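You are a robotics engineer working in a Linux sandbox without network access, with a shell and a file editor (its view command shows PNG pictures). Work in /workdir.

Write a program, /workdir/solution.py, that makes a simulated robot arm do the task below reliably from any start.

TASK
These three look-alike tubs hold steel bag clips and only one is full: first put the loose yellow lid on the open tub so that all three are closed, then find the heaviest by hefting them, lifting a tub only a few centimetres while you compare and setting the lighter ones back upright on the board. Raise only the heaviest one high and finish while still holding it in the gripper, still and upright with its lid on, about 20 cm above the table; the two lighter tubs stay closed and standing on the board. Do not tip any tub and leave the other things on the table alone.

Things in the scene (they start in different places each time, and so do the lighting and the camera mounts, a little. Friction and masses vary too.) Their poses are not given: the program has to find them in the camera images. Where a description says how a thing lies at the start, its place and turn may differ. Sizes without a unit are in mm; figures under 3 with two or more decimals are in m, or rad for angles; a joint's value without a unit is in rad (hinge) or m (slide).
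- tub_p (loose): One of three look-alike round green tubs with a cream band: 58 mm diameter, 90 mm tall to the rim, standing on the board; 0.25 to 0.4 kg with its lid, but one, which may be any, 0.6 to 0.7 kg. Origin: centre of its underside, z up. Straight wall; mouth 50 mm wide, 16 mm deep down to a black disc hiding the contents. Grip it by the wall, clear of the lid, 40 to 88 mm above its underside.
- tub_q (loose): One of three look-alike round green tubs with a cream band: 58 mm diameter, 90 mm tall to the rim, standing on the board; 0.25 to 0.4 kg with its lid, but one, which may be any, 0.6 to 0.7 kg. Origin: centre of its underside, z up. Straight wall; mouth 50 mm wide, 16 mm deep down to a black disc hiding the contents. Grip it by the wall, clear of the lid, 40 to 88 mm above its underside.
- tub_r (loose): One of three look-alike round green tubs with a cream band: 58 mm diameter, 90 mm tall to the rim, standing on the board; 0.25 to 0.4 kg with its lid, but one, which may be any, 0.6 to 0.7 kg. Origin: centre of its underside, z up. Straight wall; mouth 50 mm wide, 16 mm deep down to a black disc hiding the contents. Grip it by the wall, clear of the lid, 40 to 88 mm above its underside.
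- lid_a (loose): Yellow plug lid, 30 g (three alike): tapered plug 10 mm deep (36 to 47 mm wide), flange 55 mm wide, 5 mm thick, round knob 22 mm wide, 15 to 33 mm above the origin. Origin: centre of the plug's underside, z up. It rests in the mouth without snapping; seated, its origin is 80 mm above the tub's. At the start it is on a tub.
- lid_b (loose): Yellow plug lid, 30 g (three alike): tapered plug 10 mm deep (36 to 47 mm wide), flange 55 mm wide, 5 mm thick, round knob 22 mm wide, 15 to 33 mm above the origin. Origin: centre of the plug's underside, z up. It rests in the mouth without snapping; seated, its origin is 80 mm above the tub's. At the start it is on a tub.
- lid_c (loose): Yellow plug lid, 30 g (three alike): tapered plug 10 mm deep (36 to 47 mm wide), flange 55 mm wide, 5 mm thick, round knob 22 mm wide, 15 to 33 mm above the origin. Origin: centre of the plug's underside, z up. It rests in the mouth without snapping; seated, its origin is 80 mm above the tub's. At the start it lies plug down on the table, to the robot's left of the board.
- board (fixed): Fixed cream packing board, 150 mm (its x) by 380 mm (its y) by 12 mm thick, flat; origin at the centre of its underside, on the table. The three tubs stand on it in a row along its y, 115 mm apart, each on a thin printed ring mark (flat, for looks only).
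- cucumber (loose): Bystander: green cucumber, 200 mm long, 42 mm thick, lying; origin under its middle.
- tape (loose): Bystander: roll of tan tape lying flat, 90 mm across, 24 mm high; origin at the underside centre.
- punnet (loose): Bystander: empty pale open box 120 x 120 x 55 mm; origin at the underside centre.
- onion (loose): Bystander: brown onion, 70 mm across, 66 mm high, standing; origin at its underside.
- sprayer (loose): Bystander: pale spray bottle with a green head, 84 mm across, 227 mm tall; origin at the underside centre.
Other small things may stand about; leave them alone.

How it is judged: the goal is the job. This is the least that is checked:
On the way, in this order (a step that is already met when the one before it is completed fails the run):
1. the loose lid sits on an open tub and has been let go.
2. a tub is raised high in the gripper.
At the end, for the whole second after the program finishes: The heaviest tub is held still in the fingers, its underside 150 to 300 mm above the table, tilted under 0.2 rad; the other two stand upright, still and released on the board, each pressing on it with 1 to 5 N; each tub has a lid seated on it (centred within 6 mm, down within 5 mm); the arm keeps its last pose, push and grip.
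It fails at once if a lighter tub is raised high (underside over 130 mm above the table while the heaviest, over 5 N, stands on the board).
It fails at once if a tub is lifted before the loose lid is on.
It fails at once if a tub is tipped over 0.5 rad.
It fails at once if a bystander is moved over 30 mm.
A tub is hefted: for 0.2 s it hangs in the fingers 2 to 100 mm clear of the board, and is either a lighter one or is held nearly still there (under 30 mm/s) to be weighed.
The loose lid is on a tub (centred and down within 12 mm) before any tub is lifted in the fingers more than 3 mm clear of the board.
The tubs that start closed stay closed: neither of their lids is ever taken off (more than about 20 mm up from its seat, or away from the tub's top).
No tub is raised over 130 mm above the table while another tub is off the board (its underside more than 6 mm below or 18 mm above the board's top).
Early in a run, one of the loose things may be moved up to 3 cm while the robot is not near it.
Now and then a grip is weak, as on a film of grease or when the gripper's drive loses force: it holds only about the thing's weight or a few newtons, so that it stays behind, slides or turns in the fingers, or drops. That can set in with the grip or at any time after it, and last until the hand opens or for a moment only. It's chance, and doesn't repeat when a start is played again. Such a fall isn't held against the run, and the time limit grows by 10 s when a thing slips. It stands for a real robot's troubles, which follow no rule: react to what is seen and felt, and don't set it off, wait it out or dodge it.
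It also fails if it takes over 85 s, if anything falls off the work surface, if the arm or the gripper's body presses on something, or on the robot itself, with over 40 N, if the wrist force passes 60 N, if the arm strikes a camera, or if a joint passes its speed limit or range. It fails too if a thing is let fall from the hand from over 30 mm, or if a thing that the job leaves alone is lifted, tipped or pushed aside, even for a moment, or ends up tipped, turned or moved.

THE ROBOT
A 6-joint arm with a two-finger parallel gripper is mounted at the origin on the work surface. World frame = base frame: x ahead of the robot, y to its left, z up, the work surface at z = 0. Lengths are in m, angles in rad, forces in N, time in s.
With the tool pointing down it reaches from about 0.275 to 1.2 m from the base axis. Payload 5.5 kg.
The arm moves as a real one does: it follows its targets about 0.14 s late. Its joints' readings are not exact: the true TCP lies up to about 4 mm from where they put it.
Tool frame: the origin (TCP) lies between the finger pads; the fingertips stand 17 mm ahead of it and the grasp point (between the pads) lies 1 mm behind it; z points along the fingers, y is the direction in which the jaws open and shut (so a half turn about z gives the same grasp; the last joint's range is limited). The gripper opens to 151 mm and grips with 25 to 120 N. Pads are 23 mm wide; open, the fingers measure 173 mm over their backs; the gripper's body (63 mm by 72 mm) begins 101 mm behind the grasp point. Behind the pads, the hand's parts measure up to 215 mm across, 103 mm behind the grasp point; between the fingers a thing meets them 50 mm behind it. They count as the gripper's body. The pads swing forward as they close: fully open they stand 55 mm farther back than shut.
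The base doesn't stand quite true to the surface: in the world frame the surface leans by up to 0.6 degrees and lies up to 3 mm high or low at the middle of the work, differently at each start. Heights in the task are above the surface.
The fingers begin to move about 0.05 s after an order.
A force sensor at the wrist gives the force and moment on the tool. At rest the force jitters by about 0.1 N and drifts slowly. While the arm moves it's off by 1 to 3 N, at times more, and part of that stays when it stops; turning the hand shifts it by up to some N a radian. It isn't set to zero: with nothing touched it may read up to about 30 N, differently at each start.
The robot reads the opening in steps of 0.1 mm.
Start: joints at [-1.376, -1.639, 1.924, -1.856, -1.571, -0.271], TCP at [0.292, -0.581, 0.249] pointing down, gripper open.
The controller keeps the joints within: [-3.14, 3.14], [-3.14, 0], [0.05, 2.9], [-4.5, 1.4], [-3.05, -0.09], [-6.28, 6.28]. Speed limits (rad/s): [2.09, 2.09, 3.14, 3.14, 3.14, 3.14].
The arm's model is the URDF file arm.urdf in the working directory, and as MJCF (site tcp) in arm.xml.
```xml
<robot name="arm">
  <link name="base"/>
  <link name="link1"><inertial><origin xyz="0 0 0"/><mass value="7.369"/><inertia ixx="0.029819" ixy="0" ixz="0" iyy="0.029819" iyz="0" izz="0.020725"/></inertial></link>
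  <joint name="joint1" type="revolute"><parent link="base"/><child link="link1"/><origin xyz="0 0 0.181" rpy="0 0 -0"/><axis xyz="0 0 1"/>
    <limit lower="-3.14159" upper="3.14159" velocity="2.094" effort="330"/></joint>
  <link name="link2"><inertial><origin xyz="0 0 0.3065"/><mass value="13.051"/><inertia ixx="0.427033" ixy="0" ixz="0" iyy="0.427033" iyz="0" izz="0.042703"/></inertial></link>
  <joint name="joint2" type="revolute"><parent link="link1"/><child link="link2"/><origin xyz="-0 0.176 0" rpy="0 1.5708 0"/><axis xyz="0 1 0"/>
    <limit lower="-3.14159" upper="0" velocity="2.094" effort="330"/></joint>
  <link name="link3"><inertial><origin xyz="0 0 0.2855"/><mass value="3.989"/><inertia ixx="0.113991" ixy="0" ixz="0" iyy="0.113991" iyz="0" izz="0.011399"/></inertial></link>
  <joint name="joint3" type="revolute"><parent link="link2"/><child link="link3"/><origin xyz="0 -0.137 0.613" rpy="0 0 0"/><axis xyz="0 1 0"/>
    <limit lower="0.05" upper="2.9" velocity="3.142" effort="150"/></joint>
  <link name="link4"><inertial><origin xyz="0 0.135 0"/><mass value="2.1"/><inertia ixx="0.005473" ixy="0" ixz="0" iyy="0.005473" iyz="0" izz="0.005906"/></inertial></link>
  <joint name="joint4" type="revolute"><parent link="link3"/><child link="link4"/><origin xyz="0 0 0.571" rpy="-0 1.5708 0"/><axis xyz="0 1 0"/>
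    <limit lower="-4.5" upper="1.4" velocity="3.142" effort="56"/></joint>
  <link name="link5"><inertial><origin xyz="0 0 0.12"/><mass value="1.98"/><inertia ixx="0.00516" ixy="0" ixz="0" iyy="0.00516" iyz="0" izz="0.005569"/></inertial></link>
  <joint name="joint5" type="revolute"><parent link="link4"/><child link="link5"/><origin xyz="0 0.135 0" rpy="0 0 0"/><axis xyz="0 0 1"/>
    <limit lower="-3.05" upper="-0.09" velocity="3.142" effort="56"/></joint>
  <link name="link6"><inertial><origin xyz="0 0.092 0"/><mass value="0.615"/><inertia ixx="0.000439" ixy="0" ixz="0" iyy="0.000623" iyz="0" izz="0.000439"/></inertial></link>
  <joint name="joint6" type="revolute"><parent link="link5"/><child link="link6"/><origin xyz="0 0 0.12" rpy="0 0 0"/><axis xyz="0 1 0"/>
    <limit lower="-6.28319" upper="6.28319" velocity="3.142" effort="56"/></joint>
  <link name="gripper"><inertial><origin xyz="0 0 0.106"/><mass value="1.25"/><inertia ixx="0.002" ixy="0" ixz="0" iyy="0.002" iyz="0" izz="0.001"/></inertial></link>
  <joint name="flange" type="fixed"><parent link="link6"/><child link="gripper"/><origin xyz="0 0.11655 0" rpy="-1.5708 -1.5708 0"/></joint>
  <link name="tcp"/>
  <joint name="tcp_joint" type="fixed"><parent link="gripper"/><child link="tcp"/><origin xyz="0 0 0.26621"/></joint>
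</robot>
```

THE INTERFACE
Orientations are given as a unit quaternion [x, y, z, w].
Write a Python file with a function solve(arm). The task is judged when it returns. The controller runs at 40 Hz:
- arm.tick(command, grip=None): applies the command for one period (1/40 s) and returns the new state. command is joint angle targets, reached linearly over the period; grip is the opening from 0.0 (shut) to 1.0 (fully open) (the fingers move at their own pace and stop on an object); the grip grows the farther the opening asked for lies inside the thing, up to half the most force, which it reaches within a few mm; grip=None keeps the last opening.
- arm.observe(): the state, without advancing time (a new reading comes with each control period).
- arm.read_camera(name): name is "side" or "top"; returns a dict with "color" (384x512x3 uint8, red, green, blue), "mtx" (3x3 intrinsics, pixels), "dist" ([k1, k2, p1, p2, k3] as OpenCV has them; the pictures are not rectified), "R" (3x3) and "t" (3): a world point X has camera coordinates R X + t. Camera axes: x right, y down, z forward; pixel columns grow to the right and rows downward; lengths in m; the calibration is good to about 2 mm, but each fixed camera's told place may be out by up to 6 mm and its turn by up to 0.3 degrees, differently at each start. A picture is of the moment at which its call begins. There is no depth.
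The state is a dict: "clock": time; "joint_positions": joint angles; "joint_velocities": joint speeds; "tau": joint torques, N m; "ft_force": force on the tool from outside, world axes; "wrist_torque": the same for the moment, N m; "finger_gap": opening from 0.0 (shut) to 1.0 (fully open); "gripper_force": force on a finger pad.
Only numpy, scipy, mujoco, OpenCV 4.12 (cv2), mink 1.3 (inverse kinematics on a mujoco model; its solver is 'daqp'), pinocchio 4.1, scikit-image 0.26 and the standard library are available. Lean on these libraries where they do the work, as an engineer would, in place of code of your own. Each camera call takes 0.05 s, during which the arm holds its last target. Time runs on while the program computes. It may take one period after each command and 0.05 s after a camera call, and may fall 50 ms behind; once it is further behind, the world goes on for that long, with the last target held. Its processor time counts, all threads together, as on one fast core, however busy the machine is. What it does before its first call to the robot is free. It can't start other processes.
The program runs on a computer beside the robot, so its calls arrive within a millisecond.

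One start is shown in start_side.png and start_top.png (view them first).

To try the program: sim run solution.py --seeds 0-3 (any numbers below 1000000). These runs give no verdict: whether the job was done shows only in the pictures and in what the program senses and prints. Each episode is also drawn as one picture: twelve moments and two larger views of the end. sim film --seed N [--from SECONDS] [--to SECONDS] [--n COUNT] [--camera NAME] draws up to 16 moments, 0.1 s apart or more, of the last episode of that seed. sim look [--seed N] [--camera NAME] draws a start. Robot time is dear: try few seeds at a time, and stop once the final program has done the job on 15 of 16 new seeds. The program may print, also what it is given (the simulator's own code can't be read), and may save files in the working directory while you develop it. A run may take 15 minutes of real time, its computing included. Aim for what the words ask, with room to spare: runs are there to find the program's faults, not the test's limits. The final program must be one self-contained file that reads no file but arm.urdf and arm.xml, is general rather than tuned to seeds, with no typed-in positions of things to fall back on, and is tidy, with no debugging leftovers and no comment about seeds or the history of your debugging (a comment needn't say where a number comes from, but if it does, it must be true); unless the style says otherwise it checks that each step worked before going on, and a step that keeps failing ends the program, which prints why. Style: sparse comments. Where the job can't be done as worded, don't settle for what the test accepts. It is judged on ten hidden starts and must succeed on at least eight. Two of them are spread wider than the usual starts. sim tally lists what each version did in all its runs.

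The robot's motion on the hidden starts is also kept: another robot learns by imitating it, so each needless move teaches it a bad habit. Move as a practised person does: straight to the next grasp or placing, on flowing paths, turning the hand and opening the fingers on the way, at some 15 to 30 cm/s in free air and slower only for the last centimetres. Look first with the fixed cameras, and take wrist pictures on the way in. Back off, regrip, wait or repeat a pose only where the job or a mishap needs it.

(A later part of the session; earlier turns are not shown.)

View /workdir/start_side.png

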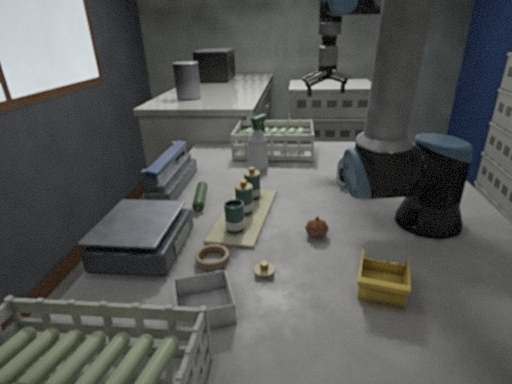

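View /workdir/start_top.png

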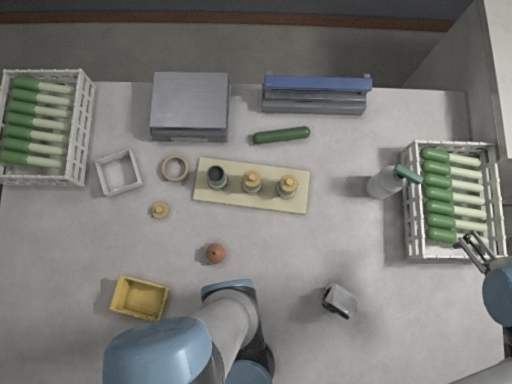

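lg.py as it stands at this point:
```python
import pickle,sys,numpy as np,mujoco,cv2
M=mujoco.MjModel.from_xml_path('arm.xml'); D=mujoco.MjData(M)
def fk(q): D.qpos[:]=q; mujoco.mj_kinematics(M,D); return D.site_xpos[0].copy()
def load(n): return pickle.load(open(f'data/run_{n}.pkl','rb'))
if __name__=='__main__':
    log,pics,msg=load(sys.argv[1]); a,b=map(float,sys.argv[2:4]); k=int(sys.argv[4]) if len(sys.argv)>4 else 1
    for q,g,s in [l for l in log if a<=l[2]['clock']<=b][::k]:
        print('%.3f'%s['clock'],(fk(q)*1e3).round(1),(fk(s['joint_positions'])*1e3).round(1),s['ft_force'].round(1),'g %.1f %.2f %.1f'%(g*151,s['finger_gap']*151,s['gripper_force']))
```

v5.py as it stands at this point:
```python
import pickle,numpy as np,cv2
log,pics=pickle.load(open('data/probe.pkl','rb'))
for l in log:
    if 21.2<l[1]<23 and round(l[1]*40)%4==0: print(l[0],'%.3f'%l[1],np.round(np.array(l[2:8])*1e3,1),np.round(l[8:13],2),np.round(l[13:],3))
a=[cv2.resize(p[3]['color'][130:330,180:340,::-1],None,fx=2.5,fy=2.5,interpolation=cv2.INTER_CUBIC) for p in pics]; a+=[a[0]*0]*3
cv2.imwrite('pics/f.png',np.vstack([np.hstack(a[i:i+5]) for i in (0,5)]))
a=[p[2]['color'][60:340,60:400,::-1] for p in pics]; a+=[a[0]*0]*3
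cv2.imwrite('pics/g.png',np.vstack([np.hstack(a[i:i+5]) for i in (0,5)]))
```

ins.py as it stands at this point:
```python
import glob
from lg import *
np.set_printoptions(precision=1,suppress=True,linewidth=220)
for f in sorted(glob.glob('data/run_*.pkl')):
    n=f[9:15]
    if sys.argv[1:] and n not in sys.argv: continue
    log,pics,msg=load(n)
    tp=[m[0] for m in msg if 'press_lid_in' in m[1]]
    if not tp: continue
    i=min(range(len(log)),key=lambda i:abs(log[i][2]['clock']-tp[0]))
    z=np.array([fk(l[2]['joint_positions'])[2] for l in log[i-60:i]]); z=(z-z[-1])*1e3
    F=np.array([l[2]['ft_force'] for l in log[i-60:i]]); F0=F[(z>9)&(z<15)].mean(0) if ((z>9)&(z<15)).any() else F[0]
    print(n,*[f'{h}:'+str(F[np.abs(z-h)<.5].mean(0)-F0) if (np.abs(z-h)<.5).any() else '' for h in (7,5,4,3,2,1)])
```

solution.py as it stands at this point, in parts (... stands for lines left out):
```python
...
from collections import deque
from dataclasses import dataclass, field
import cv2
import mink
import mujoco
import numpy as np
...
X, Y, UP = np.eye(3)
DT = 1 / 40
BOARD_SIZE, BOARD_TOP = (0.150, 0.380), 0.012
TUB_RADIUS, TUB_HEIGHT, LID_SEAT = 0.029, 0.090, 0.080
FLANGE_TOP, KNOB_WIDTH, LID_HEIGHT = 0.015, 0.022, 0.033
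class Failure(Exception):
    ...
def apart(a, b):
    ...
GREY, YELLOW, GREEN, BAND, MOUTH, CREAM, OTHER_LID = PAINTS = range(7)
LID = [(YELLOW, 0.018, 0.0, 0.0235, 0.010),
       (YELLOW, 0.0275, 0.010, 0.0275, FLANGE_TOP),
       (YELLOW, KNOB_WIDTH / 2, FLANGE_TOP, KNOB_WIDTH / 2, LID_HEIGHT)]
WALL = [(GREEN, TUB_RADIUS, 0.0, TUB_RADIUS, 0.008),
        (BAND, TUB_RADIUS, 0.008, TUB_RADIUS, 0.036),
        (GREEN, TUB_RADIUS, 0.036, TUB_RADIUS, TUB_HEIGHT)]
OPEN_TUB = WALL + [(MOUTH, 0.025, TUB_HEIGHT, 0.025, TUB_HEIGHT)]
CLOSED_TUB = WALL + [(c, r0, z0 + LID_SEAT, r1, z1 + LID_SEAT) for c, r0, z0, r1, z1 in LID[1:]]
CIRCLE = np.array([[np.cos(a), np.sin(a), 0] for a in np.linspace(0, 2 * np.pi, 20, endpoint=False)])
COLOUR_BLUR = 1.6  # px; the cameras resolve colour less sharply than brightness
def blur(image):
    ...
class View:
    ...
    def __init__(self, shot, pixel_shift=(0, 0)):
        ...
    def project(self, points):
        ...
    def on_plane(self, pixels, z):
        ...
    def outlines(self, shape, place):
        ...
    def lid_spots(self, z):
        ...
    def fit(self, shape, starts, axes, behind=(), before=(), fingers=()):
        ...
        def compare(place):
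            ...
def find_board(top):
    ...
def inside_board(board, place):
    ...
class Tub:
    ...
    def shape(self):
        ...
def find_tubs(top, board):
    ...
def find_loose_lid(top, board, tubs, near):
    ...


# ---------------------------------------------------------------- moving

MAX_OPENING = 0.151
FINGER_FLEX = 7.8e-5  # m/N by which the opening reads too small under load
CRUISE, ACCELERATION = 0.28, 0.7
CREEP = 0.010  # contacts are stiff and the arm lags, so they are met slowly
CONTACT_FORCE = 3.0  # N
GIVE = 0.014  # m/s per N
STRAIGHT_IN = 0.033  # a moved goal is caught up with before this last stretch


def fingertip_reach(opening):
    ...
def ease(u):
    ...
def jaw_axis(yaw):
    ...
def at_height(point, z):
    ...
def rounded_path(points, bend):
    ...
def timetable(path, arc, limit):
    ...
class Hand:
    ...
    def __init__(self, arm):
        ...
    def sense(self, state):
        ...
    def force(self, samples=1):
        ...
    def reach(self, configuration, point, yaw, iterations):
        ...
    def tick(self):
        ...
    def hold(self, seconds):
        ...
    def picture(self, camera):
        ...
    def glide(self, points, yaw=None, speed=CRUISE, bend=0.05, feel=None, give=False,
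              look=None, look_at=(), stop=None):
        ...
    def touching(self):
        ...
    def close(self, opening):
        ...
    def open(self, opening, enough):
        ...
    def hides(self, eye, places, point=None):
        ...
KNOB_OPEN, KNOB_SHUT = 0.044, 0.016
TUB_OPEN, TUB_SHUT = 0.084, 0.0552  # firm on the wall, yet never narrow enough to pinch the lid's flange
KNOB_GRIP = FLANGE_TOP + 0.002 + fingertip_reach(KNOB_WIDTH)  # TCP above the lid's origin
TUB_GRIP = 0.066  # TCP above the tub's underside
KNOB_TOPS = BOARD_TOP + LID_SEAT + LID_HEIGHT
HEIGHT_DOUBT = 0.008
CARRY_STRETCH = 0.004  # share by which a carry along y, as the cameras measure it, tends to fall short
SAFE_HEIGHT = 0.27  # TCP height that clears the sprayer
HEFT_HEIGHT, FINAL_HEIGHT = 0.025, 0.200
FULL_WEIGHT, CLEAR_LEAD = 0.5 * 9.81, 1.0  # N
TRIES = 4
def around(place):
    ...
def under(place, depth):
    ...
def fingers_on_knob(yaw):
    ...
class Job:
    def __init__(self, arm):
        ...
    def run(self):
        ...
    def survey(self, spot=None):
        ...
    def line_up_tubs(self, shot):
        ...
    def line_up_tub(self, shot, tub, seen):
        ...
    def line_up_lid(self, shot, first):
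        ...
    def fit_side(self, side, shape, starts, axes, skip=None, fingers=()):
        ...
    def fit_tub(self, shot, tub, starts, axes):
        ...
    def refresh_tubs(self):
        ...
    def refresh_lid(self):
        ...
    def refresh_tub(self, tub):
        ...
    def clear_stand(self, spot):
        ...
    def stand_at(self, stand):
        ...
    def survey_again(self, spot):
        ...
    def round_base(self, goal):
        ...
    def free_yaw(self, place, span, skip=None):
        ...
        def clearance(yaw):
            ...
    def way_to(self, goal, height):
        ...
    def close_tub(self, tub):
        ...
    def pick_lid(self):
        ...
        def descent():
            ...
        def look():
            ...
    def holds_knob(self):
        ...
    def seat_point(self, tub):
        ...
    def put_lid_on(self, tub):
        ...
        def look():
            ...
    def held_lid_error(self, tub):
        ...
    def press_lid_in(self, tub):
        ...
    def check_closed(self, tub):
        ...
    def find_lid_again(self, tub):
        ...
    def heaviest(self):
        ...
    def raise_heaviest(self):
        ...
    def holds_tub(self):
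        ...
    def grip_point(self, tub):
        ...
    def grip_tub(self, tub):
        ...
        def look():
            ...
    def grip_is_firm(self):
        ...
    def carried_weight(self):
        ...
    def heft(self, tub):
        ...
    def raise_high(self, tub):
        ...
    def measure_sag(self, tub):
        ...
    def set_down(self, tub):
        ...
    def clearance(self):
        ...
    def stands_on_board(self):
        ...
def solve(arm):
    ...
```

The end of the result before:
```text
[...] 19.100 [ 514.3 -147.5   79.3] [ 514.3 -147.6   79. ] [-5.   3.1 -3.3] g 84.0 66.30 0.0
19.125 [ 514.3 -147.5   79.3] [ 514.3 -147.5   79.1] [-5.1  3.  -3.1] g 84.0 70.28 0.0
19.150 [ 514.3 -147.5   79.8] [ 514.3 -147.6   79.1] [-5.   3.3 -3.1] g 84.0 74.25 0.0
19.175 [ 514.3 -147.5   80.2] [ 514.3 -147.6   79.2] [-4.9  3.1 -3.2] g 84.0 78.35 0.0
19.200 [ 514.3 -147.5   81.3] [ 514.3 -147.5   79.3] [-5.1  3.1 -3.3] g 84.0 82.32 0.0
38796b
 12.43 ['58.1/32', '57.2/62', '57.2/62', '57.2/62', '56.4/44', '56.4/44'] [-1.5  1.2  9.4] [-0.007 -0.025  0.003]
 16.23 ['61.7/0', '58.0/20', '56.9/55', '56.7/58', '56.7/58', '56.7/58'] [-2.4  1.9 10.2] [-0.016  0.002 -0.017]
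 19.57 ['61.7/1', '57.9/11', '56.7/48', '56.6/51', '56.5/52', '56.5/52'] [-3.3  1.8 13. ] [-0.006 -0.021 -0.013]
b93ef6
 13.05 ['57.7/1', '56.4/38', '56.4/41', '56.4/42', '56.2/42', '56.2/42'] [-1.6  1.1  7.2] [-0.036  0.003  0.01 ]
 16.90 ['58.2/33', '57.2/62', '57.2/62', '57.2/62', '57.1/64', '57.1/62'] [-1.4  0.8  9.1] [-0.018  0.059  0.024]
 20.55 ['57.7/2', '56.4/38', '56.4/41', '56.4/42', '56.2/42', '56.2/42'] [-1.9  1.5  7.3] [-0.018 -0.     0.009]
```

```bash
cd /workdir; sed -i 's/^CREEP = 0.010 /CREEP = 0.013 /' solution.py; sed -n '175,$p' solution.py; python - <<'E'
from lg import *
log,pics,msg=load('09d356')
t=np.array([l[2]['clock'] for l in log]); P=np.array([fk(l[2]['joint_positions']) for l in log]); v=np.linalg.norm(np.diff(P,axis=0),axis=1)/np.diff(t)
im=np.full((400,1800,3),255,np.uint8); X=lambda t:int(t*85)
for p in pics: cv2.line(im,(X(p[0]),0),(X(p[0]),400),(200,200,255))
cv2.polylines(im,[np.int32(np.c_[t[1:]*85,390-v*1100])],0,(0,0,0)); cv2.polylines(im,[np.int32(np.c_[t*85,390-P[:,2]*1100])],0,(255,0,0))
cv2.imwrite('pics/f.png',im); print(np.unique(np.diff(t).round(3),return_counts=True))
E
```

View /workdir/pics/f.png

```text
    ground = [(CREAM, top.project(board))]
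    rim = BOARD_TOP + TUB_HEIGHT
    radius = round(0.024 * top.K[0, 0] / (top.eye[2] - rim))
    ring = cv2.circle(np.zeros((2 * radius + 3,) * 2, np.float32), (radius + 1,) * 2, radius, 1.0, 2)
    greenness = cv2.filter2D(-top.red, -1, ring / ring.sum())
    rows, columns = np.nonzero((greenness > 0.02) & (greenness == cv2.dilate(greenness, np.ones((21, 21)))))
    rings = top.on_plane(np.c_[columns, rows], rim) if len(rows) else []
    tubs = []
    for shape, spots in ((CLOSED_TUB, top.lid_spots(rim + 0.005)), (OPEN_TUB, rings)):
        for spot in spots:
            if inside_board(board, spot) > 0 and all(apart(spot, tub.place) > 0.05 for tub in tubs):
                place = top.fit(shape, [*spot[:2], BOARD_TOP], (X, Y), ground)
                if place is not None:
                    tubs.append(Tub(place, shape is CLOSED_TUB))
    return tubs


def find_loose_lid(top, board, tubs, near):
    """The lid that is on no tub, lying on the table or the board, or None."""
    taken = [top.project(tub.place + UP * TUB_HEIGHT)[0] for tub in tubs if tub.closed]
    spots = [s for s in top.lid_spots(FLANGE_TOP)
             if all(np.linalg.norm(top.project(s)[0] - pixel) > 8 for pixel in taken)]
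    for spot in sorted(spots, key=lambda s: apart(s, near)):
        z = BOARD_TOP if inside_board(board, spot) > 0 else 0.0
        spot = top.on_plane(top.project(spot), z + FLANGE_TOP)[0] - UP * FLANGE_TOP
        place = top.fit(LID, spot, (X, Y), [(CREAM, top.project(board))])
        if place is not None:
            return place
    return None


# ---------------------------------------------------------------- moving

MAX_OPENING = 0.151
FINGER_FLEX = 7.8e-5  # m/N by which the opening reads too small under load
CRUISE, ACCELERATION = 0.28, 0.7
CREEP = 0.013  # contacts are stiff and the arm lags, so they are met slowly
CONTACT_FORCE = 3.0  # N
GIVE = 0.014  # m/s per N
STRAIGHT_IN = 0.033  # a moved goal is caught up with before this last stretch


def fingertip_reach(opening):
    """How far the fingertips stand ahead of the TCP; they swing on 80 mm links."""
    return 0.017 - 0.080 + np.sqrt(0.080 ** 2 - (opening / 2) ** 2)


def ease(u):
    u = np.clip(u, 0, 1)
    return u * u * (3 - 2 * u)


def jaw_axis(yaw):
    return np.array([np.cos(yaw), np.sin(yaw), 0])


def at_height(point, z):
    return np.array([point[0], point[1], z])


def rounded_path(points, bend):
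    """Evenly spaced points, and their arc lengths, along a polyline with rounded corners."""
    corners = [points[0]]
    for point in points[1:]:
        if np.linalg.norm(point - corners[-1]) > 1e-4:
            corners.append(point)
    u = np.linspace(0, 1, 60)[:, None]
    pieces = [corners[0]]
    for i in range(1, len(corners) - 1):
        ends = []
        for j in (i - 1, i + 1):
            leg = corners[j] - corners[i]
            share = 1.0 if j in (0, len(corners) - 1) else 0.5
            ends.append(corners[i] + leg * min(share, bend / np.linalg.norm(leg)))
        pieces.append((1 - u) ** 2 * ends[0] + 2 * u * (1 - u) * corners[i] + u ** 2 * ends[1])
    line = np.vstack([*pieces, corners[-1]])
    length = np.r_[0, np.cumsum(np.linalg.norm(np.diff(line, axis=0), axis=1) + 1e-9)]
    arc = np.linspace(0, length[-1], max(12, int(length[-1] / 0.001)))
    return np.column_stack([np.interp(arc, length, c) for c in line.T]), arc


def timetable(path, arc, limit):
    """When each point of the path is passed, from rest to rest within the speed limits."""
    ds = arc[1]
    curvature = np.linalg.norm(np.diff(path, 2, axis=0), axis=1) / ds ** 2
    v2 = np.minimum(limit ** 2, np.r_[0, 1.5 * ACCELERATION / (curvature + 1e-6), 0])
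    gain = 2 * ACCELERATION * arc
    v2 = np.minimum.accumulate(v2 - gain) + gain
    v2 = np.minimum.accumulate((v2 + gain)[::-1])[::-1] - gain
    v = np.sqrt(np.maximum(v2, 0))
    return np.r_[0, np.cumsum(2 * ds / (v[1:] + v[:-1]))]


class Hand:
    """The downward-pointing gripper; yaw is the heading of the line along which the jaws move."""

    def __init__(self, arm):
        self.arm = arm
        self.model = mujoco.MjModel.from_xml_path("arm.xml")
        self.plan, self.actual = mink.Configuration(self.model), mink.Configuration(self.model)
        self.task = mink.FrameTask("tcp", "site", position_cost=1.0, orientation_cost=1.0)
        self.limits = [mink.ConfigurationLimit(self.model)]
        self.forces = deque(maxlen=8)
        self.sense(arm.observe())
        self.plan.update(self.state["joint_positions"])
        self.target, self.opening = self.tcp, self.gap
        jaws = -self.actual.data.site("tcp").xmat.reshape(3, 3)[:, 1]
        self.yaw = np.arctan2(jaws[1], jaws[0])

    def sense(self, state):
        self.state = state
        self.actual.update(state["joint_positions"])
        self.tcp = self.actual.data.site("tcp").xpos.copy()
        self.gap = state["finger_gap"] * MAX_OPENING + state["gripper_force"] * FINGER_FLEX
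        self.forces.append(np.array(state["ft_force"]))

    def force(self, samples=1):
        """The median of the latest wrist force readings."""
        return np.median(list(self.forces)[-samples:], axis=0)

    def reach(self, configuration, point, yaw, iterations):
        jaws = -jaw_axis(yaw)
        rotation = mink.SO3.from_matrix(np.column_stack([np.cross(jaws, -UP), jaws, -UP]))
        self.task.set_target(mink.SE3.from_rotation_and_translation(rotation, point))
        for _ in range(iterations):
            step = mink.solve_ik(configuration, [self.task], 1.0, "daqp", damping=1e-6, limits=self.limits)
            configuration.integrate_inplace(step, 1.0)

    def tick(self):
        self.reach(self.plan, self.target, self.yaw, 2)
        self.sense(self.arm.tick(self.plan.q, self.opening / MAX_OPENING))

    def hold(self, seconds):
        for _ in range(round(seconds / DT)):
            self.tick()

    def picture(self, camera):
        """A camera's reading; self.tcp is then where the hand was when it was taken."""
        self.sense(self.arm.observe())
        return self.arm.read_camera(camera)

    def glide(self, points, yaw=None, speed=CRUISE, bend=0.05, feel=None, give=False,
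              look=None, look_at=(), stop=None):
        """Follow a rounded path through the points. Returns "arrived", "touched" or "stopped".

        feel: creep over this last stretch, and halt on meeting something from above.
        give: yield to sideways pushes while creeping.
        look: called when the distances look_at are left; returns how far the goal has moved since the start.
        stop: halts the move by returning True.
        """
        if all(np.linalg.norm(point - self.target) <= 1e-4 for point in points):
            return "arrived"
        path, arc = rounded_path([self.target, *points], bend)
        left = arc[-1] - arc
        limit = np.full(len(arc), speed)
        if feel is not None:
            limit = np.minimum(limit, CREEP + np.maximum(left - feel, 0) / 0.22)
        times = timetable(path, arc, limit)
        first_yaw, turn = self.yaw, 0.0 if yaw is None else yaw - self.yaw
        step = DT / max(1.0, 1.5 * abs(turn) / times[-1])
        look_at = [d for d in look_at if d < arc[-1]]
        shifts, yielded, unpushed, t = [], np.zeros(3), None, 0.0
        while t < times[-1]:
            t += step
            looking = bool(look_at) and np.interp(t, times, left) <= look_at[0]
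            # The target is held during a picture, so it leads before it and catches up after it.
            s = np.interp(t + step * looking, times, arc)
            self.target = np.array([np.interp(s, arc, c) for c in path.T]) + yielded
            for since, shift in shifts:
                self.target += shift * ease((s - since) / max(arc[-1] - STRAIGHT_IN - since, 0.005))
            self.yaw = first_yaw + turn * ease(s / (0.8 * arc[-1]))
            self.tick()
            if feel is not None and arc[-1] - s < feel + 0.025 and self.touching():
                return "touched"
            if give and arc[-1] - s < feel + 0.004:
                if unpushed is None:
                    unpushed = self.force(4)
                push = (self.force(2) - unpushed) * [1, 1, 0]
                yielded += (push - np.clip(push, -0.4, 0.4)).clip(-0.8, 0.8) * GIVE * DT
            if looking:
                look_at.pop(0)
                shifts.append((s, look() - sum(shift for _, shift in shifts)))
                t = min(t + 2 * step, times[-1] - 1e-6)
            if stop and stop():
                return "stopped"
        for _ in range(6 if feel else 0):
            self.tick()
            if self.touching():
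                return "touched"
        return "arrived"

    def touching(self):
        """On a rise of the upward force, take the push off at once; a contact outlasts that, a jolt does not."""
        pushed = self.force(8)[2] + CONTACT_FORCE
        if self.force()[2] < pushed:
            return False
        self.target = at_height(self.target, self.tcp[2] + 0.0005)
        self.tick()
        return self.force()[2] > pushed - 1.0

    def close(self, opening):
        """Close until the fingers stop. Returns the wrist's vertical force just before they met anything."""
        self.opening = opening
        free, gaps = [self.force()[2]], []
        while len(gaps) < 6 or (abs(gaps[-3] - gaps[-1]) > 0.0003 and len(gaps) < 60):
            self.tick()
            gaps.append(self.gap)
            if self.state["gripper_force"] < 0.1:
                free.append(self.force()[2])
        return np.median(free[-4:])

    def open(self, opening, enough):
        """Open the fingers, returning as soon as they are far enough apart to move on."""
        self.opening = opening
        for _ in range(80):
            if self.gap >= enough:
                return
            self.tick()
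        raise Failure("the fingers do not open")

    def hides(self, eye, places, point=None):
        """For each place, whether the arm (now, or with its TCP at the point) hides it from the eye."""
        pose = self.actual
        if point is not None:
            pose = mink.Configuration(self.model, self.plan.q)
            for via in np.linspace(self.target, point, 6)[1:]:
                self.reach(pose, via, self.yaw, 2)
        data = pose.data
        elbow = 2 * data.body("link2").xipos - data.body("link2").xpos
        joints = [data.xpos[2], elbow, *data.xpos[3:], data.site("tcp").xpos]
        body = np.vstack([np.linspace(a, b, 12) for a, b in zip(joints, joints[1:])]) - eye
        rays = [(place - eye) / np.linalg.norm(place - eye) for place in places]
        return [np.linalg.norm(np.cross(body, ray), axis=1).min() < 0.09 for ray in rays]


# ---------------------------------------------------------------- the job

KNOB_OPEN, KNOB_SHUT = 0.044, 0.016
TUB_OPEN, TUB_SHUT = 0.084, 0.0552  # firm on the wall, yet never narrow enough to pinch the lid's flange
KNOB_GRIP = FLANGE_TOP + 0.002 + fingertip_reach(KNOB_WIDTH)  # TCP above the lid's origin
TUB_GRIP = 0.066  # TCP above the tub's underside
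KNOB_TOPS = BOARD_TOP + LID_SEAT + LID_HEIGHT
HEIGHT_DOUBT = 0.008
CARRY_STRETCH = 0.004  # share by which a carry along y, as the cameras measure it, tends to fall short
SAFE_HEIGHT = 0.27  # TCP height that clears the sprayer
HEFT_HEIGHT, FINAL_HEIGHT = 0.025, 0.200
FULL_WEIGHT, CLEAR_LEAD = 0.5 * 9.81, 1.0  # N
TRIES = 4


def around(place):
    """Starts for finding, with the side camera, a thing that may have been moved a few centimetres."""
    return [place + [x, y, 0] for x in np.linspace(-0.03, 0.03, 5) for y in (-0.02, 0, 0.02)]


def under(place, depth):
    return [place - UP * d for d in np.arange(0, depth + 0.001, 0.008)]


def fingers_on_knob(yaw):
    """The corners of the two fingers that hold a lid, relative to the lid."""
    jaws, across = jaw_axis(yaw), jaw_axis(yaw + np.pi / 2)
    return [np.array([side * jaws * (KNOB_WIDTH / 2 + x) + across * y + UP * z
                      for x in (0, 0.007) for y in (-0.0115, 0.0115) for z in (0.017, 0.067)]) for side in (1, -1)]


class Job:
    def __init__(self, arm):
        self.hand = Hand(arm)
        self.home = self.hand.target
        self.offset = np.zeros(3)
        self.board, self.tubs, self.lid = None, [], None
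        self.lid_shift = np.zeros(2)
        self.top_eye = self.board_yaw = None
        self.gripped_at = self.tare = self.sag = None

    def run(self):
        if not any(self.survey() for _ in range(TRIES)):
            raise Failure("cannot make out the board, its three tubs and the loose lid")
        for _ in range(TRIES):
            while any(not tub.closed for tub in self.tubs):
                self.close_tub(next(tub for tub in self.tubs if not tub.closed))
            if self.raise_heaviest():
                return
            self.survey_again(self.hand.tcp)
        raise Failure("the tubs keep dropping from the fingers")

    # Looking

    def survey(self, spot=None):
        """Find everything from above, and line the side camera up with it. Returns whether all was found.

        spot is where a thing was lost; there is none at the first survey.
        """
        first = spot is None
        top = View(self.hand.picture("top"))
        if first:
            self.board, self.top_eye = find_board(top), top.eye
            if self.board is None:
                return False
            across = min(np.diff(self.board[:3], axis=0), key=np.linalg.norm)
            self.board_yaw = np.arctan(across[1] / across[0])
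        tubs = sorted(find_tubs(top, self.board), key=lambda tub: tub.place[1])
        lid = find_loose_lid(top, self.board, tubs, self.board.mean(0) if first else spot)
        all_closed = all(tub.closed for tub in tubs)
        if len(tubs) != 3 or (first if all_closed else lid is None):
            return False
        self.tubs = self.tubs or tubs
        for tub, seen in zip(self.tubs, tubs):
            tub.place, tub.closed = seen.place, seen.closed
        self.lid = lid
        shot = self.hand.picture("side")
        if lid is not None:
            self.line_up_lid(shot, first)
        if first:
            self.line_up_tubs(shot)
        return True

    def line_up_tubs(self, shot):
        """Give each tub the pixel shift that makes the side camera agree with the top one there."""
        closed = [tub for tub in self.tubs if tub.closed]
        shift = 0.7 * self.lid_shift
        for _ in range(3):
            for tub in self.tubs:
                tub.shift = shift
            for tub in closed:
                self.line_up_tub(shot, tub, self.fit_tub(shot, tub, tub.place, (X, UP)))
            shift = np.mean([tub.shift for tub in closed], axis=0)

    def line_up_tub(self, shot, tub, seen):
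        if seen is not None:
            side = View(shot)
            tub.shift = tub.shift + side.project(seen)[0] - side.project(tub.place)[0]

    def line_up_lid(self, shot, first):
        side = View(shot)
< truncated lines 337-388 >
... 0.04 * d for d in (X, -X, Y, -Y)]
        stands = [np.array([r * np.cos(a), r * np.sin(a), SAFE_HEIGHT])
                  for r in (0.38, 0.55) for a in np.linspace(-1.0, 1.2, 9)]
        stands.sort(key=lambda stand: apart(stand, self.hand.tcp))
        return next((s for s in stands if not any(self.hand.hides(self.top_eye, wanted, s))), self.home)

    def stand_at(self, stand):
        self.hand.glide([at_height(self.hand.target, SAFE_HEIGHT), *self.round_base(stand), stand], bend=0.1)
        self.hand.hold(0.15)

    def survey_again(self, spot):
        """After a mishap at a spot, take the arm out of the top camera's way and find everything anew."""
        self.hand.opening = max(self.hand.opening, KNOB_OPEN)
        for stand in (self.clear_stand(spot), self.home):
            self.stand_at(stand)
            if self.survey(spot):
                return
        raise Failure("cannot find three upright tubs and their lids any more")

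    # Planning

    def round_base(self, goal):
        """A via point, if one is needed to keep a level move at arm's length from the base."""
        nearest = min(np.linspace(self.hand.target, goal, 20)[3:-3], key=lambda point: np.linalg.norm(point[:2]))
        radius = np.linalg.norm(nearest[:2])
        return [at_height(nearest * 0.37 / radius, SAFE_HEIGHT)] if radius < 0.33 else []

    def free_yaw(self, place, span, skip=None):
        """The yaw nearest the board's at which fingers spread over +-span keep clear of the tubs."""
        def clearance(yaw):
            fingers = place + np.linspace(-span, span, 9)[:, None] * jaw_axis(yaw)
            return min(min(apart(f, tub.place) for f in fingers for tub in self.tubs if tub is not skip), 0.055)
        return max((self.board_yaw + a for a in sorted(np.linspace(-1.5, 1.5, 13), key=abs)), key=clearance)

    def way_to(self, goal, height):
        """Via points that lead over the tubs at a height, and over the sprayer if starting from above it."""
        start = self.hand.target
        if apart(start, goal) < 0.012:
            return [at_height(goal, min(start[2], height))] if start[2] > height else []
        if start[2] < height + 0.05:
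            return [at_height(start, max(start[2], height)), at_height(goal, height)]
        return [*(self.round_base(goal) or [at_height((start + goal) / 2, SAFE_HEIGHT)]), at_height(goal, height)]

    # The lid

    def close_tub(self, tub):
        for _ in range(TRIES):
            if (self.holds_knob() or self.pick_lid()) and self.put_lid_on(tub):
                return
            if self.holds_knob():
                self.stand_at(self.clear_stand(tub.place))
            elif self.find_lid_again(tub):
                return
        raise Failure("the lid could not be put on the open tub")

    def pick_lid(self):
        """Feel for the flange with the fingertips, which gives the height, and close on the knob."""
        hand = self.hand
        hand.opening = KNOB_OPEN
        lid, seen = self.lid, True
        to_flange = self.offset + UP * (FLANGE_TOP + fingertip_reach(KNOB_OPEN))

        def descent():
            return [self.lid + to_flange + UP * 0.03, self.lid + to_flange - UP * HEIGHT_DOUBT]

        def look():
            nonlocal seen
            seen = self.refresh_lid()
            return self.lid - lid

        near = apart(hand.target, lid) < 0.06 and hand.target[2] < KNOB_TOPS
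        way = self.way_to(lid + to_flange, hand.target[2] if near else max(KNOB_TOPS + 0.045, lid[2] + 0.09))
        result = hand.glide([*way, *descent()], yaw=self.free_yaw(lid, 0.055), bend=0.1, feel=2 * HEIGHT_DOUBT,
                            look=look, look_at=() if near else (0.12, 0.06), stop=lambda: not seen)
        if result == "stopped":
            print("the side camera cannot see the lid; feeling for it from above the knob")
            result = hand.glide(descent(), feel=2 * HEIGHT_DOUBT + LID_HEIGHT - FLANGE_TOP)
        if result != "touched":
            print("the fingertips did not meet the lid")
            return False
        lid_z = hand.tcp[2] - fingertip_reach(KNOB_OPEN) - FLANGE_TOP
        hand.target = at_height(hand.target, lid_z + KNOB_GRIP)
        hand.close(KNOB_SHUT)
        if not self.holds_knob():
            print(f"missed the knob (fingers {hand.gap * 1000:.0f} mm apart)")
            return False
        self.offset[2] = lid_z - self.lid[2]
        return True

    def holds_knob(self):
        return abs(self.hand.gap - KNOB_WIDTH) < 0.003

    def seat_point(self, tub):
        """Where the TCP is when the held lid sits on the tub."""
        stretch = Y * CARRY_STRETCH * (tub.place[1] - self.lid[1])
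        return tub.place + self.offset + stretch + UP * (LID_SEAT + KNOB_GRIP)

    def put_lid_on(self, tub):
        hand = self.hand
        self.refresh_tubs()
        place = tub.place
        hover = self.seat_point(tub) + UP * 0.02
        height = KNOB_TOPS + 0.02 + KNOB_GRIP + self.offset[2]
        room = min(apart(hand.target, other.place) for other in self.tubs) - 0.06

        def look():
            self.refresh_tubs()
            return tub.place - place

        way = [hand.target + UP * 0.02, at_height(hand.target, height), at_height(hover, height), hover]
        if hand.glide(way, bend=np.clip(room, 0.02, 0.12), look=look, look_at=[0.24],
                      stop=lambda: not self.holds_knob()) == "stopped":
            print("the lid slipped out of the fingers")
            return False

        hand.hold(0.1)
        self.offset[0] -= self.held_lid_error(tub)
        if not self.press_lid_in(tub):
            return False

        self.offset = hand.tcp - tub.place - UP * (LID_SEAT + KNOB_GRIP)
        hand.open(TUB_OPEN, 0.055)
        return self.check_closed(tub)

    def held_lid_error(self, tub):
        """How far along x the side camera sees the held lid from where the arm's joints put it."""
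        side = View(self.hand.picture("side"), tub.shift)
        expected = self.hand.tcp - self.offset - UP * KNOB_GRIP
        seen = self.fit_side(side, LID, [expected + X * x for x in (0, -0.006, 0.006)], (X,),
                             fingers=fingers_on_knob(self.hand.yaw))
        return seen[0] - expected[0] if seen is not None and apart(seen, expected) < 0.015 else 0.0

    def press_lid_in(self, tub):
        """Lower the plug into the mouth; if it lands on the rim, try to either side along the row."""
        hand = self.hand
        seat = self.seat_point(tub)
        for aside in (0.0, -0.01, 0.01):
            goal = seat + aside * jaw_axis(self.board_yaw + np.pi / 2)
            clear = max(hand.target[2] + 0.003, seat[2] + 0.013) if aside else seat[2] + 0.013
            way = [at_height(hand.target, clear)] if aside else []
            result = hand.glide([*way, at_height(goal, clear), goal - UP * HEIGHT_DOUBT], bend=0.004,
                                feel=HEIGHT_DOUBT + 0.005, give=True, stop=lambda: not self.holds_knob())
            if result != "touched":
                print("the lid slipped, or met no tub")
                return False
            if hand.tcp[2] < seat[2] + 0.005:
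                return True
            seen = self.fit_side(View(hand.picture("side"), tub.shift), CLOSED_TUB, tub.place + UP * 0.005, (X, UP),
                                 skip=tub, fingers=[f + UP * LID_SEAT for f in fingers_on_knob(hand.yaw)])
            if seen is not None and seen[2] < BOARD_TOP + 0.003:
                return True
            print("the lid landed on the rim")
        return False

    def check_closed(self, tub):
        shot = self.hand.picture("side")
        seen = self.fit_tub(shot, tub, tub.place, (X, UP))
        tub.closed = seen is not None and bool(np.abs(seen - tub.place).max() < 0.006)
        if tub.closed:
            self.line_up_tub(shot, tub, seen)
            print("the lid is on")
        return tub.closed

    def find_lid_again(self, tub):
        """Find a lid that was missed or lost. Returns True if it has come to rest seated on the tub."""
        hand = self.hand
        hand.open(max(hand.opening, KNOB_OPEN), KNOB_OPEN - 0.004)
        if apart(hand.tcp, tub.place) < 0.02:
            hand.hold(0.3)
            if self.check_closed(tub):
                return True
        if apart(hand.tcp, self.lid) < 0.06:
            hand.glide([at_height(hand.target, max(hand.target[2], self.lid[2] + 0.075))])
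            hand.hold(0.4)
            if self.refresh_lid():
                return False
        mouth = tub.place
        self.survey_again(hand.tcp)
        if tub.closed and not self.check_closed(tub):
            print("the lid lies askew on the tub")
            self.lid, self.lid_shift, tub.place = tub.place + UP * (LID_SEAT + 0.004), tub.shift, mouth
        return tub.closed

    # The tubs

    def heaviest(self):
        """The full tub, once the weights so far single it out."""
        weighed = sorted((tub for tub in self.tubs if tub.weight is not None), key=lambda tub: -tub.weight)
        if len(weighed) < 2 or weighed[0].weight - weighed[1].weight < CLEAR_LEAD:
            return None
        return weighed[0] if weighed[0].weight > FULL_WEIGHT > weighed[1].weight else None

    def raise_heaviest(self):
        """Heft tubs until the heaviest is known and held high. Returns False if a tub was dropped."""
        mishaps = 0
        while mishaps < 2 * TRIES:
            tub = self.heaviest()
            if tub is None:
                if all(other.weight is not None for other in self.tubs):
                    print("the weights do not single out a full tub")
                    mishaps += TRIES
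                    for other in self.tubs:
                        other.weight = None
                    continue
                tub = min((other for other in self.tubs if other.weight is None),
                          key=lambda other: apart(other.place, self.hand.tcp))
            if not self.grip_tub(tub):
                return False
            held = self.heft(tub)
            if held and tub is self.heaviest():
                held = self.raise_high(tub)
                if held:
                    print("holding the heaviest tub up")
                    return True
            if not held:
                print("the tub slipped in the fingers")
                mishaps += 1
            if not self.set_down(tub):
                return False
        raise Failure("the tubs could not be hefted and compared")

    def holds_tub(self):
        return self.hand.gap > TUB_SHUT + 0.0005

    def grip_point(self, tub):
        return tub.place + self.offset + UP * TUB_GRIP

    def grip_tub(self, tub):
        hand = self.hand
        hand.open(TUB_OPEN, 0.070)
        place, grip = tub.place, self.grip_point(tub)
        yaw = self.free_yaw(place, 0.075, skip=tub)
        height = KNOB_TOPS + 0.012 + fingertip_reach(TUB_OPEN) + self.offset[2]
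        way = self.way_to(grip, height)

        def look():
            self.refresh_tub(tub)
            return tub.place - place

        if hand.glide([*way, grip], yaw=yaw, bend=0.055, look=look, look_at=[0.105] if way else (),
                      stop=lambda: hand.state["gripper_force"] > 2 and hand.touching()) == "stopped":
            print("the fingers ran into something")
            return False
        hand.hold(0.15)
        self.tare = hand.close(TUB_SHUT)
        self.gripped_at, self.sag = hand.target, 0.0
        if not self.holds_tub():
            print("the fingers closed on no tub")
            return False
        tub.place = at_height(hand.target - self.offset, BOARD_TOP)
        return True

    def grip_is_firm(self):
        return self.holds_tub() and self.hand.state["gripper_force"] > 10

    def carried_weight(self):
        return self.tare - self.hand.force(8)[2]

    def heft(self, tub):
        """Lift the gripped tub a little and weigh it. Returns False if it did not come up cleanly."""
        hand = self.hand
        hand.glide([self.gripped_at + UP * HEFT_HEIGHT], speed=0.15, stop=lambda: not self.grip_is_firm())
        hand.hold(0.45)
        weight, firm = self.carried_weight(), self.grip_is_firm()
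        self.measure_sag(tub)
        if not firm or weight < 1.5 or self.clearance() < HEFT_HEIGHT - 0.008:
            return False
        tub.weight = weight
        print(f"tub {self.tubs.index(tub) + 1} weighs {weight:.2f} N")
        return True

    def raise_high(self, tub):
        """Raise the hefted tub. Returns whether it then hangs still, with its whole weight, in a firm grip."""
        hand = self.hand
        top = self.gripped_at + UP * (FINAL_HEIGHT - BOARD_TOP)
        if hand.glide([top], speed=0.22, stop=lambda: not self.grip_is_firm()) == "stopped":
            return False
        sags = []
        for _ in range(2):
            hand.hold(0.3)
            sags.append(self.measure_sag(tub))
            if self.sag > 0.015 or not self.grip_is_firm():
                return False
        return sags[1] - sags[0] < 0.003 and abs(self.carried_weight() - tub.weight) < 1.5

    def measure_sag(self, tub):
        """How far the tub has slid down in the fingers; unchanged if the camera cannot make it out."""
        shot = self.hand.picture("side")
        expected = tub.place + UP * (self.hand.tcp[2] - self.gripped_at[2])
        seen = self.fit_tub(shot, tub, under(expected, min(expected[2] - BOARD_TOP, 0.04)), (X, UP))
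        if seen is not None:
            self.sag = max(expected[2] - seen[2], 0.0)
        return self.sag

    def set_down(self, tub):
        """Lower the tub until the board takes its weight, and let go. Returns False if it is out of the hand."""
        hand = self.hand
        if self.holds_tub() and hand.target[2] > self.gripped_at[2] + 0.05:
            hand.glide([self.gripped_at + UP * 0.045], stop=lambda: not self.holds_tub())
            hand.hold(0.15)
            self.measure_sag(tub)
        for _ in range(TRIES):
            in_hand = self.holds_tub()
            if not in_hand or self.stands_on_board():
                hand.open(TUB_OPEN, 0.070)
                return in_hand
            hand.glide([self.gripped_at - UP * 0.003], speed=0.22, feel=self.sag + 0.005,
                       stop=lambda: not self.holds_tub() or self.clearance() < -0.006)
        raise Failure("the board does not take the tub's weight")

    def clearance(self):
        """How high the gripped tub is thought to hang over the board."""
        return self.hand.tcp[2] - self.gripped_at[2] - self.sag

    def stands_on_board(self):
        """The board bears the tub's weight, or the tub has slid down to it in a grip too weak to tell."""
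        unloaded = self.hand.force()[2] > self.tare - 1.0
        return unloaded or (self.sag > 0.008 and self.clearance() < 0.002)


def solve(arm):
    try:
        Job(arm).run()
    except Failure as failure:
        print(f"Stopped: {failure}")
(array([0.025, 0.075]), array([789,  12]))
```

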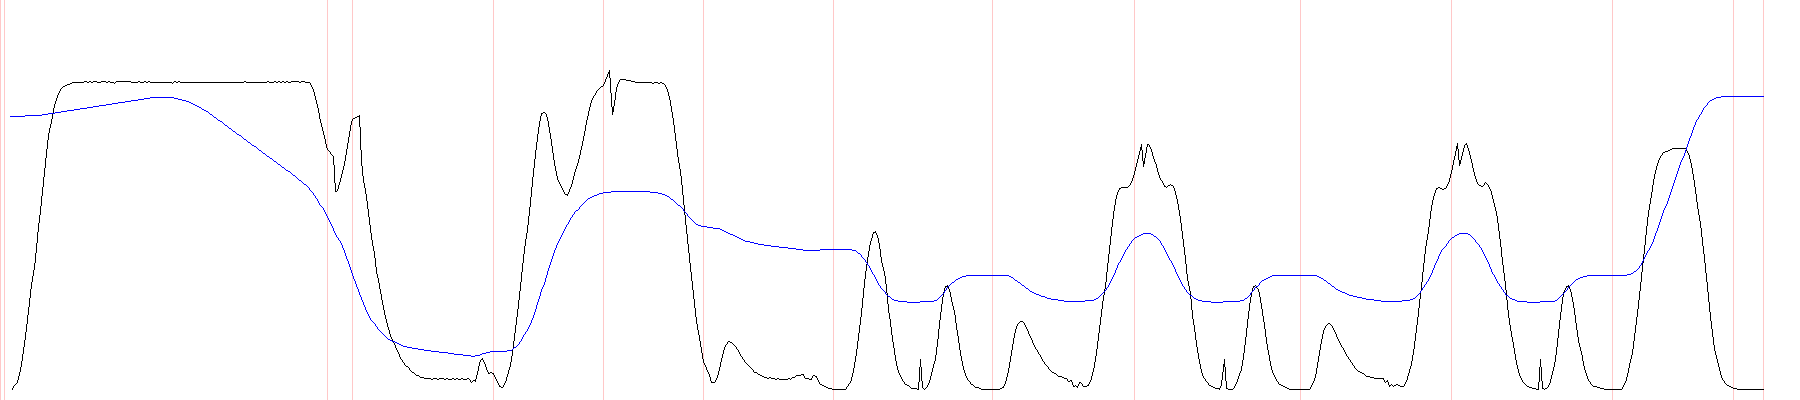

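```bash
cd /workdir; python - <<'E'
s=open('solution.py').read()
def rep(a,b):
    global s
    assert s.count(a)==1,(a,s.count(a)); s=s.replace(a,b)
rep("STRAIGHT_IN = 0.033","STRAIGHT_IN = 0.037")
rep("HEIGHT_DOUBT = 0.008\n","FEEL_ABOVE, FEEL_BELOW = 0.007, 0.012  # stretch around an expected contact that is covered at a creep\n")
rep("self.lid + to_flange - UP * HEIGHT_DOUBT]","self.lid + to_flange - UP * FEEL_BELOW]")
rep("""        result = hand.glide([*way, *descent()], yaw=self.free_yaw(lid, 0.055), bend=0.1, feel=2 * HEIGHT_DOUBT,
                            look=look, look_at=() if near else (0.12, 0.06), stop""","""        feel = FEEL_ABOVE + FEEL_BELOW
        result = hand.glide([*way, *descent()], yaw=self.free_yaw(lid, 0.055), bend=0.1, feel=feel,
                            look=look, look_at=() if near else (0.125, 0.065), stop""")
rep("feel=2 * HEIGHT_DOUBT + LID","feel=feel + LID")
rep("goal - UP * HEIGHT_DOUBT], bend","goal - UP * FEEL_BELOW], bend")
rep("feel=HEIGHT_DOUBT + 0.005,","feel=FEEL_ABOVE + FEEL_BELOW,")
rep("if give and arc[-1] - s < feel + 0.004:","if give and arc[-1] - s < feel + 0.002:")
rep("""        all_closed = all(tub.closed for tub in tubs)
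        if len(tubs) != 3 or (first if all_closed else lid is None):
""","""        one_open = any(not tub.closed for tub in tubs)
        if len(tubs) != 3 or (one_open and lid is None) or (first and not one_open):
""")
rep('''        return [*(self.round_base(goal) or [at_height((start + goal) / 2, SAFE_HEIGHT)]), at_height(goal, height)]
''','''        if goal[1] > self.board[:, 1].max():
            return [*(self.round_base(goal) or [at_height((start + goal) / 2, SAFE_HEIGHT)]), at_height(goal, height)]
        return [*self.round_base(goal), at_height(goal, SAFE_HEIGHT)]
''')
rep("Via points that lead over the tubs at a height, and over the sprayer if starting from above it.","Via points over the tubs at a height. A high start stays high until the sprayer's side is behind.")
rep("bool(np.abs(seen - tub.place).max() < 0.006)","apart(seen, tub.place) < 0.009 and -0.009 < seen[2] - BOARD_TOP < 0.006")
rep('''    def grip_point(self, tub):
        return tub.place + self.offset + UP * TUB_GRIP

''','')
rep("place, grip = tub.place, self.grip_point(tub)","place = tub.place\n        grip = place + self.offset + UP * TUB_GRIP")
rep('self.hand.state["gripper_force"] > 10','self.hand.state["gripper_force"] > FIRM_GRIP')
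rep("TRIES = 4\n","FIRM_GRIP = 22.0  # N; the pad force falls below this when the drive weakens or a tub slides far down\nTRIES = 4\n")
rep("stop=lambda: not self.holds_tub() or self.clearance() < -0.006)","stop=lambda: not self.holds_tub() or self.slid_to_board(-0.004))")
rep("if not in_hand or self.stands_on_board():","if not in_hand or hand.force()[2] > self.tare - 1.0 or self.slid_to_board(0.002):")
i=s.index("    def stands_on_board"); j=s.index("def solve")
s=s[:i]+'''    def slid_to_board(self, margin):
        """Whether a tub that has slid stands on the board; a weak grip may not let that be felt."""
        return self.sag > 0.008 and self.clearance() < margin


'''+s[j:]
rep("    def touching(self):\n","    def touching(self):\n")
open('solution.py','w').write(s)
E
python - <<'E'
import glob
from lg import *
for f in sorted(glob.glob('data/run_*.pkl')):
    log,_,msg=load(f[9:15]); m=[]
    for t,a in msg:
        if 'weighs' in str(a[0]) or 'holding' in str(a[0]): m.append(min(l[2]['gripper_force'] for l in log if t-.8<l[2]['clock']<=t))
    print(round(min(m),1) if m else None,end=' ')
E
awk 'length>120' solution.py; sim run solution.py --seeds 200-207
```

```text
62.5 38.9 41.1 27.5 29.5 29.9 32.4 30.4 31.1 30.3 33.8 30.1 61.7 28.9 30.2 8.4 29.6 41.3 58.0             return place if colours[GREEN, 0] < -0.03 and colours[GREEN, 1] > -0.02 and colours[MOUTH, 1] < 0.07 else None
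seed 200: ran (23.12 s)
  peaks (forces smoothed over 0.04 s; joint_speed as a share of its limit): {'wrist_N': 12.49, 'joint_speed': 0.39}
  printed:
    the lid is on
    tub 2 weighs 3.29 N
    tub 3 weighs 2.99 N
    tub 1 weighs 6.42 N
    holding the heaviest tub up
seed 201: ran (22.77 s)
  peaks (forces smoothed over 0.04 s; joint_speed as a share of its limit): {'wrist_N': 14.48, 'joint_speed': 0.4}
  printed:
    the lid is on
    tub 1 weighs 3.25 N
    tub 2 weighs 3.09 N
    tub 3 weighs 6.17 N
    holding the heaviest tub up
seed 202: ran (21.57 s)
  peaks (forces smoothed over 0.04 s; joint_speed as a share of its limit): {'wrist_N': 17.09, 'joint_speed': 0.33}
  printed:
    the lid is on
    tub 3 weighs 6.29 N
    tub 2 weighs 2.82 N
    tub 3 weighs 6.12 N
    holding the heaviest tub up
seed 203: ran (18.1 s)
  peaks (forces smoothed over 0.04 s; joint_speed as a share of its limit): {'wrist_N': 13.14, 'joint_speed': 0.32}
  printed:
    the lid is on
    tub 3 weighs 3.32 N
    tub 2 weighs 6.13 N
    holding the heaviest tub up
seed 204: ran (21.98 s, 0.06 s of it while the program computed)
  peaks (forces smoothed over 0.04 s; joint_speed as a share of its limit): {'wrist_N': 13.87, 'joint_speed': 0.32}
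  printed:
    the lid is on
    tub 3 weighs 3.60 N
    tub 2 weighs 3.34 N
    tub 1 weighs 6.02 N
    holding the heaviest tub up
seed 205: ran (21.25 s)
  peaks (forces smoothed over 0.04 s; joint_speed as a share of its limit): {'wrist_N': 12.88, 'joint_speed': 0.32}
  printed:
    the lid is on
    tub 3 weighs 6.73 N
    tub 2 weighs 3.22 N
    tub 3 weighs 6.51 N
    holding the heaviest tub up
seed 206: ran (22.89 s, 0.07 s of it while the program computed)
  peaks (forces smoothed over 0.04 s; joint_speed as a share of its limit): {'wrist_N': 10.6, 'joint_speed': 0.34}
  printed:
    the lid is on
    tub 2 weighs 6.24 N
    tub 1 weighs 3.21 N
    tub 2 weighs 6.21 N
    holding the heaviest tub up
seed 207: ran (19.1 s)
  peaks (forces smoothed over 0.04 s; joint_speed as a share of its limit): {'wrist_N': 13.58, 'joint_speed': 0.35}
  printed:
    the lid is on
    tub 1 weighs 3.33 N
    tub 2 weighs 6.69 N
    holding the heaviest tub up
seed 200 drawn, picture: /workdir/pics/film_92_200.png
seed 201 drawn, picture: /workdir/pics/film_92_201.png
seed 202 drawn, picture: /workdir/pics/film_92_202.png
seed 203 drawn, picture: /workdir/pics/film_92_203.png
seed 204 drawn, picture: /workdir/pics/film_92_204.png
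seed 205 drawn, picture: /workdir/pics/film_92_205.png
seed 206 drawn, picture: /workdir/pics/film_92_206.png
seed 207 drawn, picture: /workdir/pics/film_92_207.png
8 run
```

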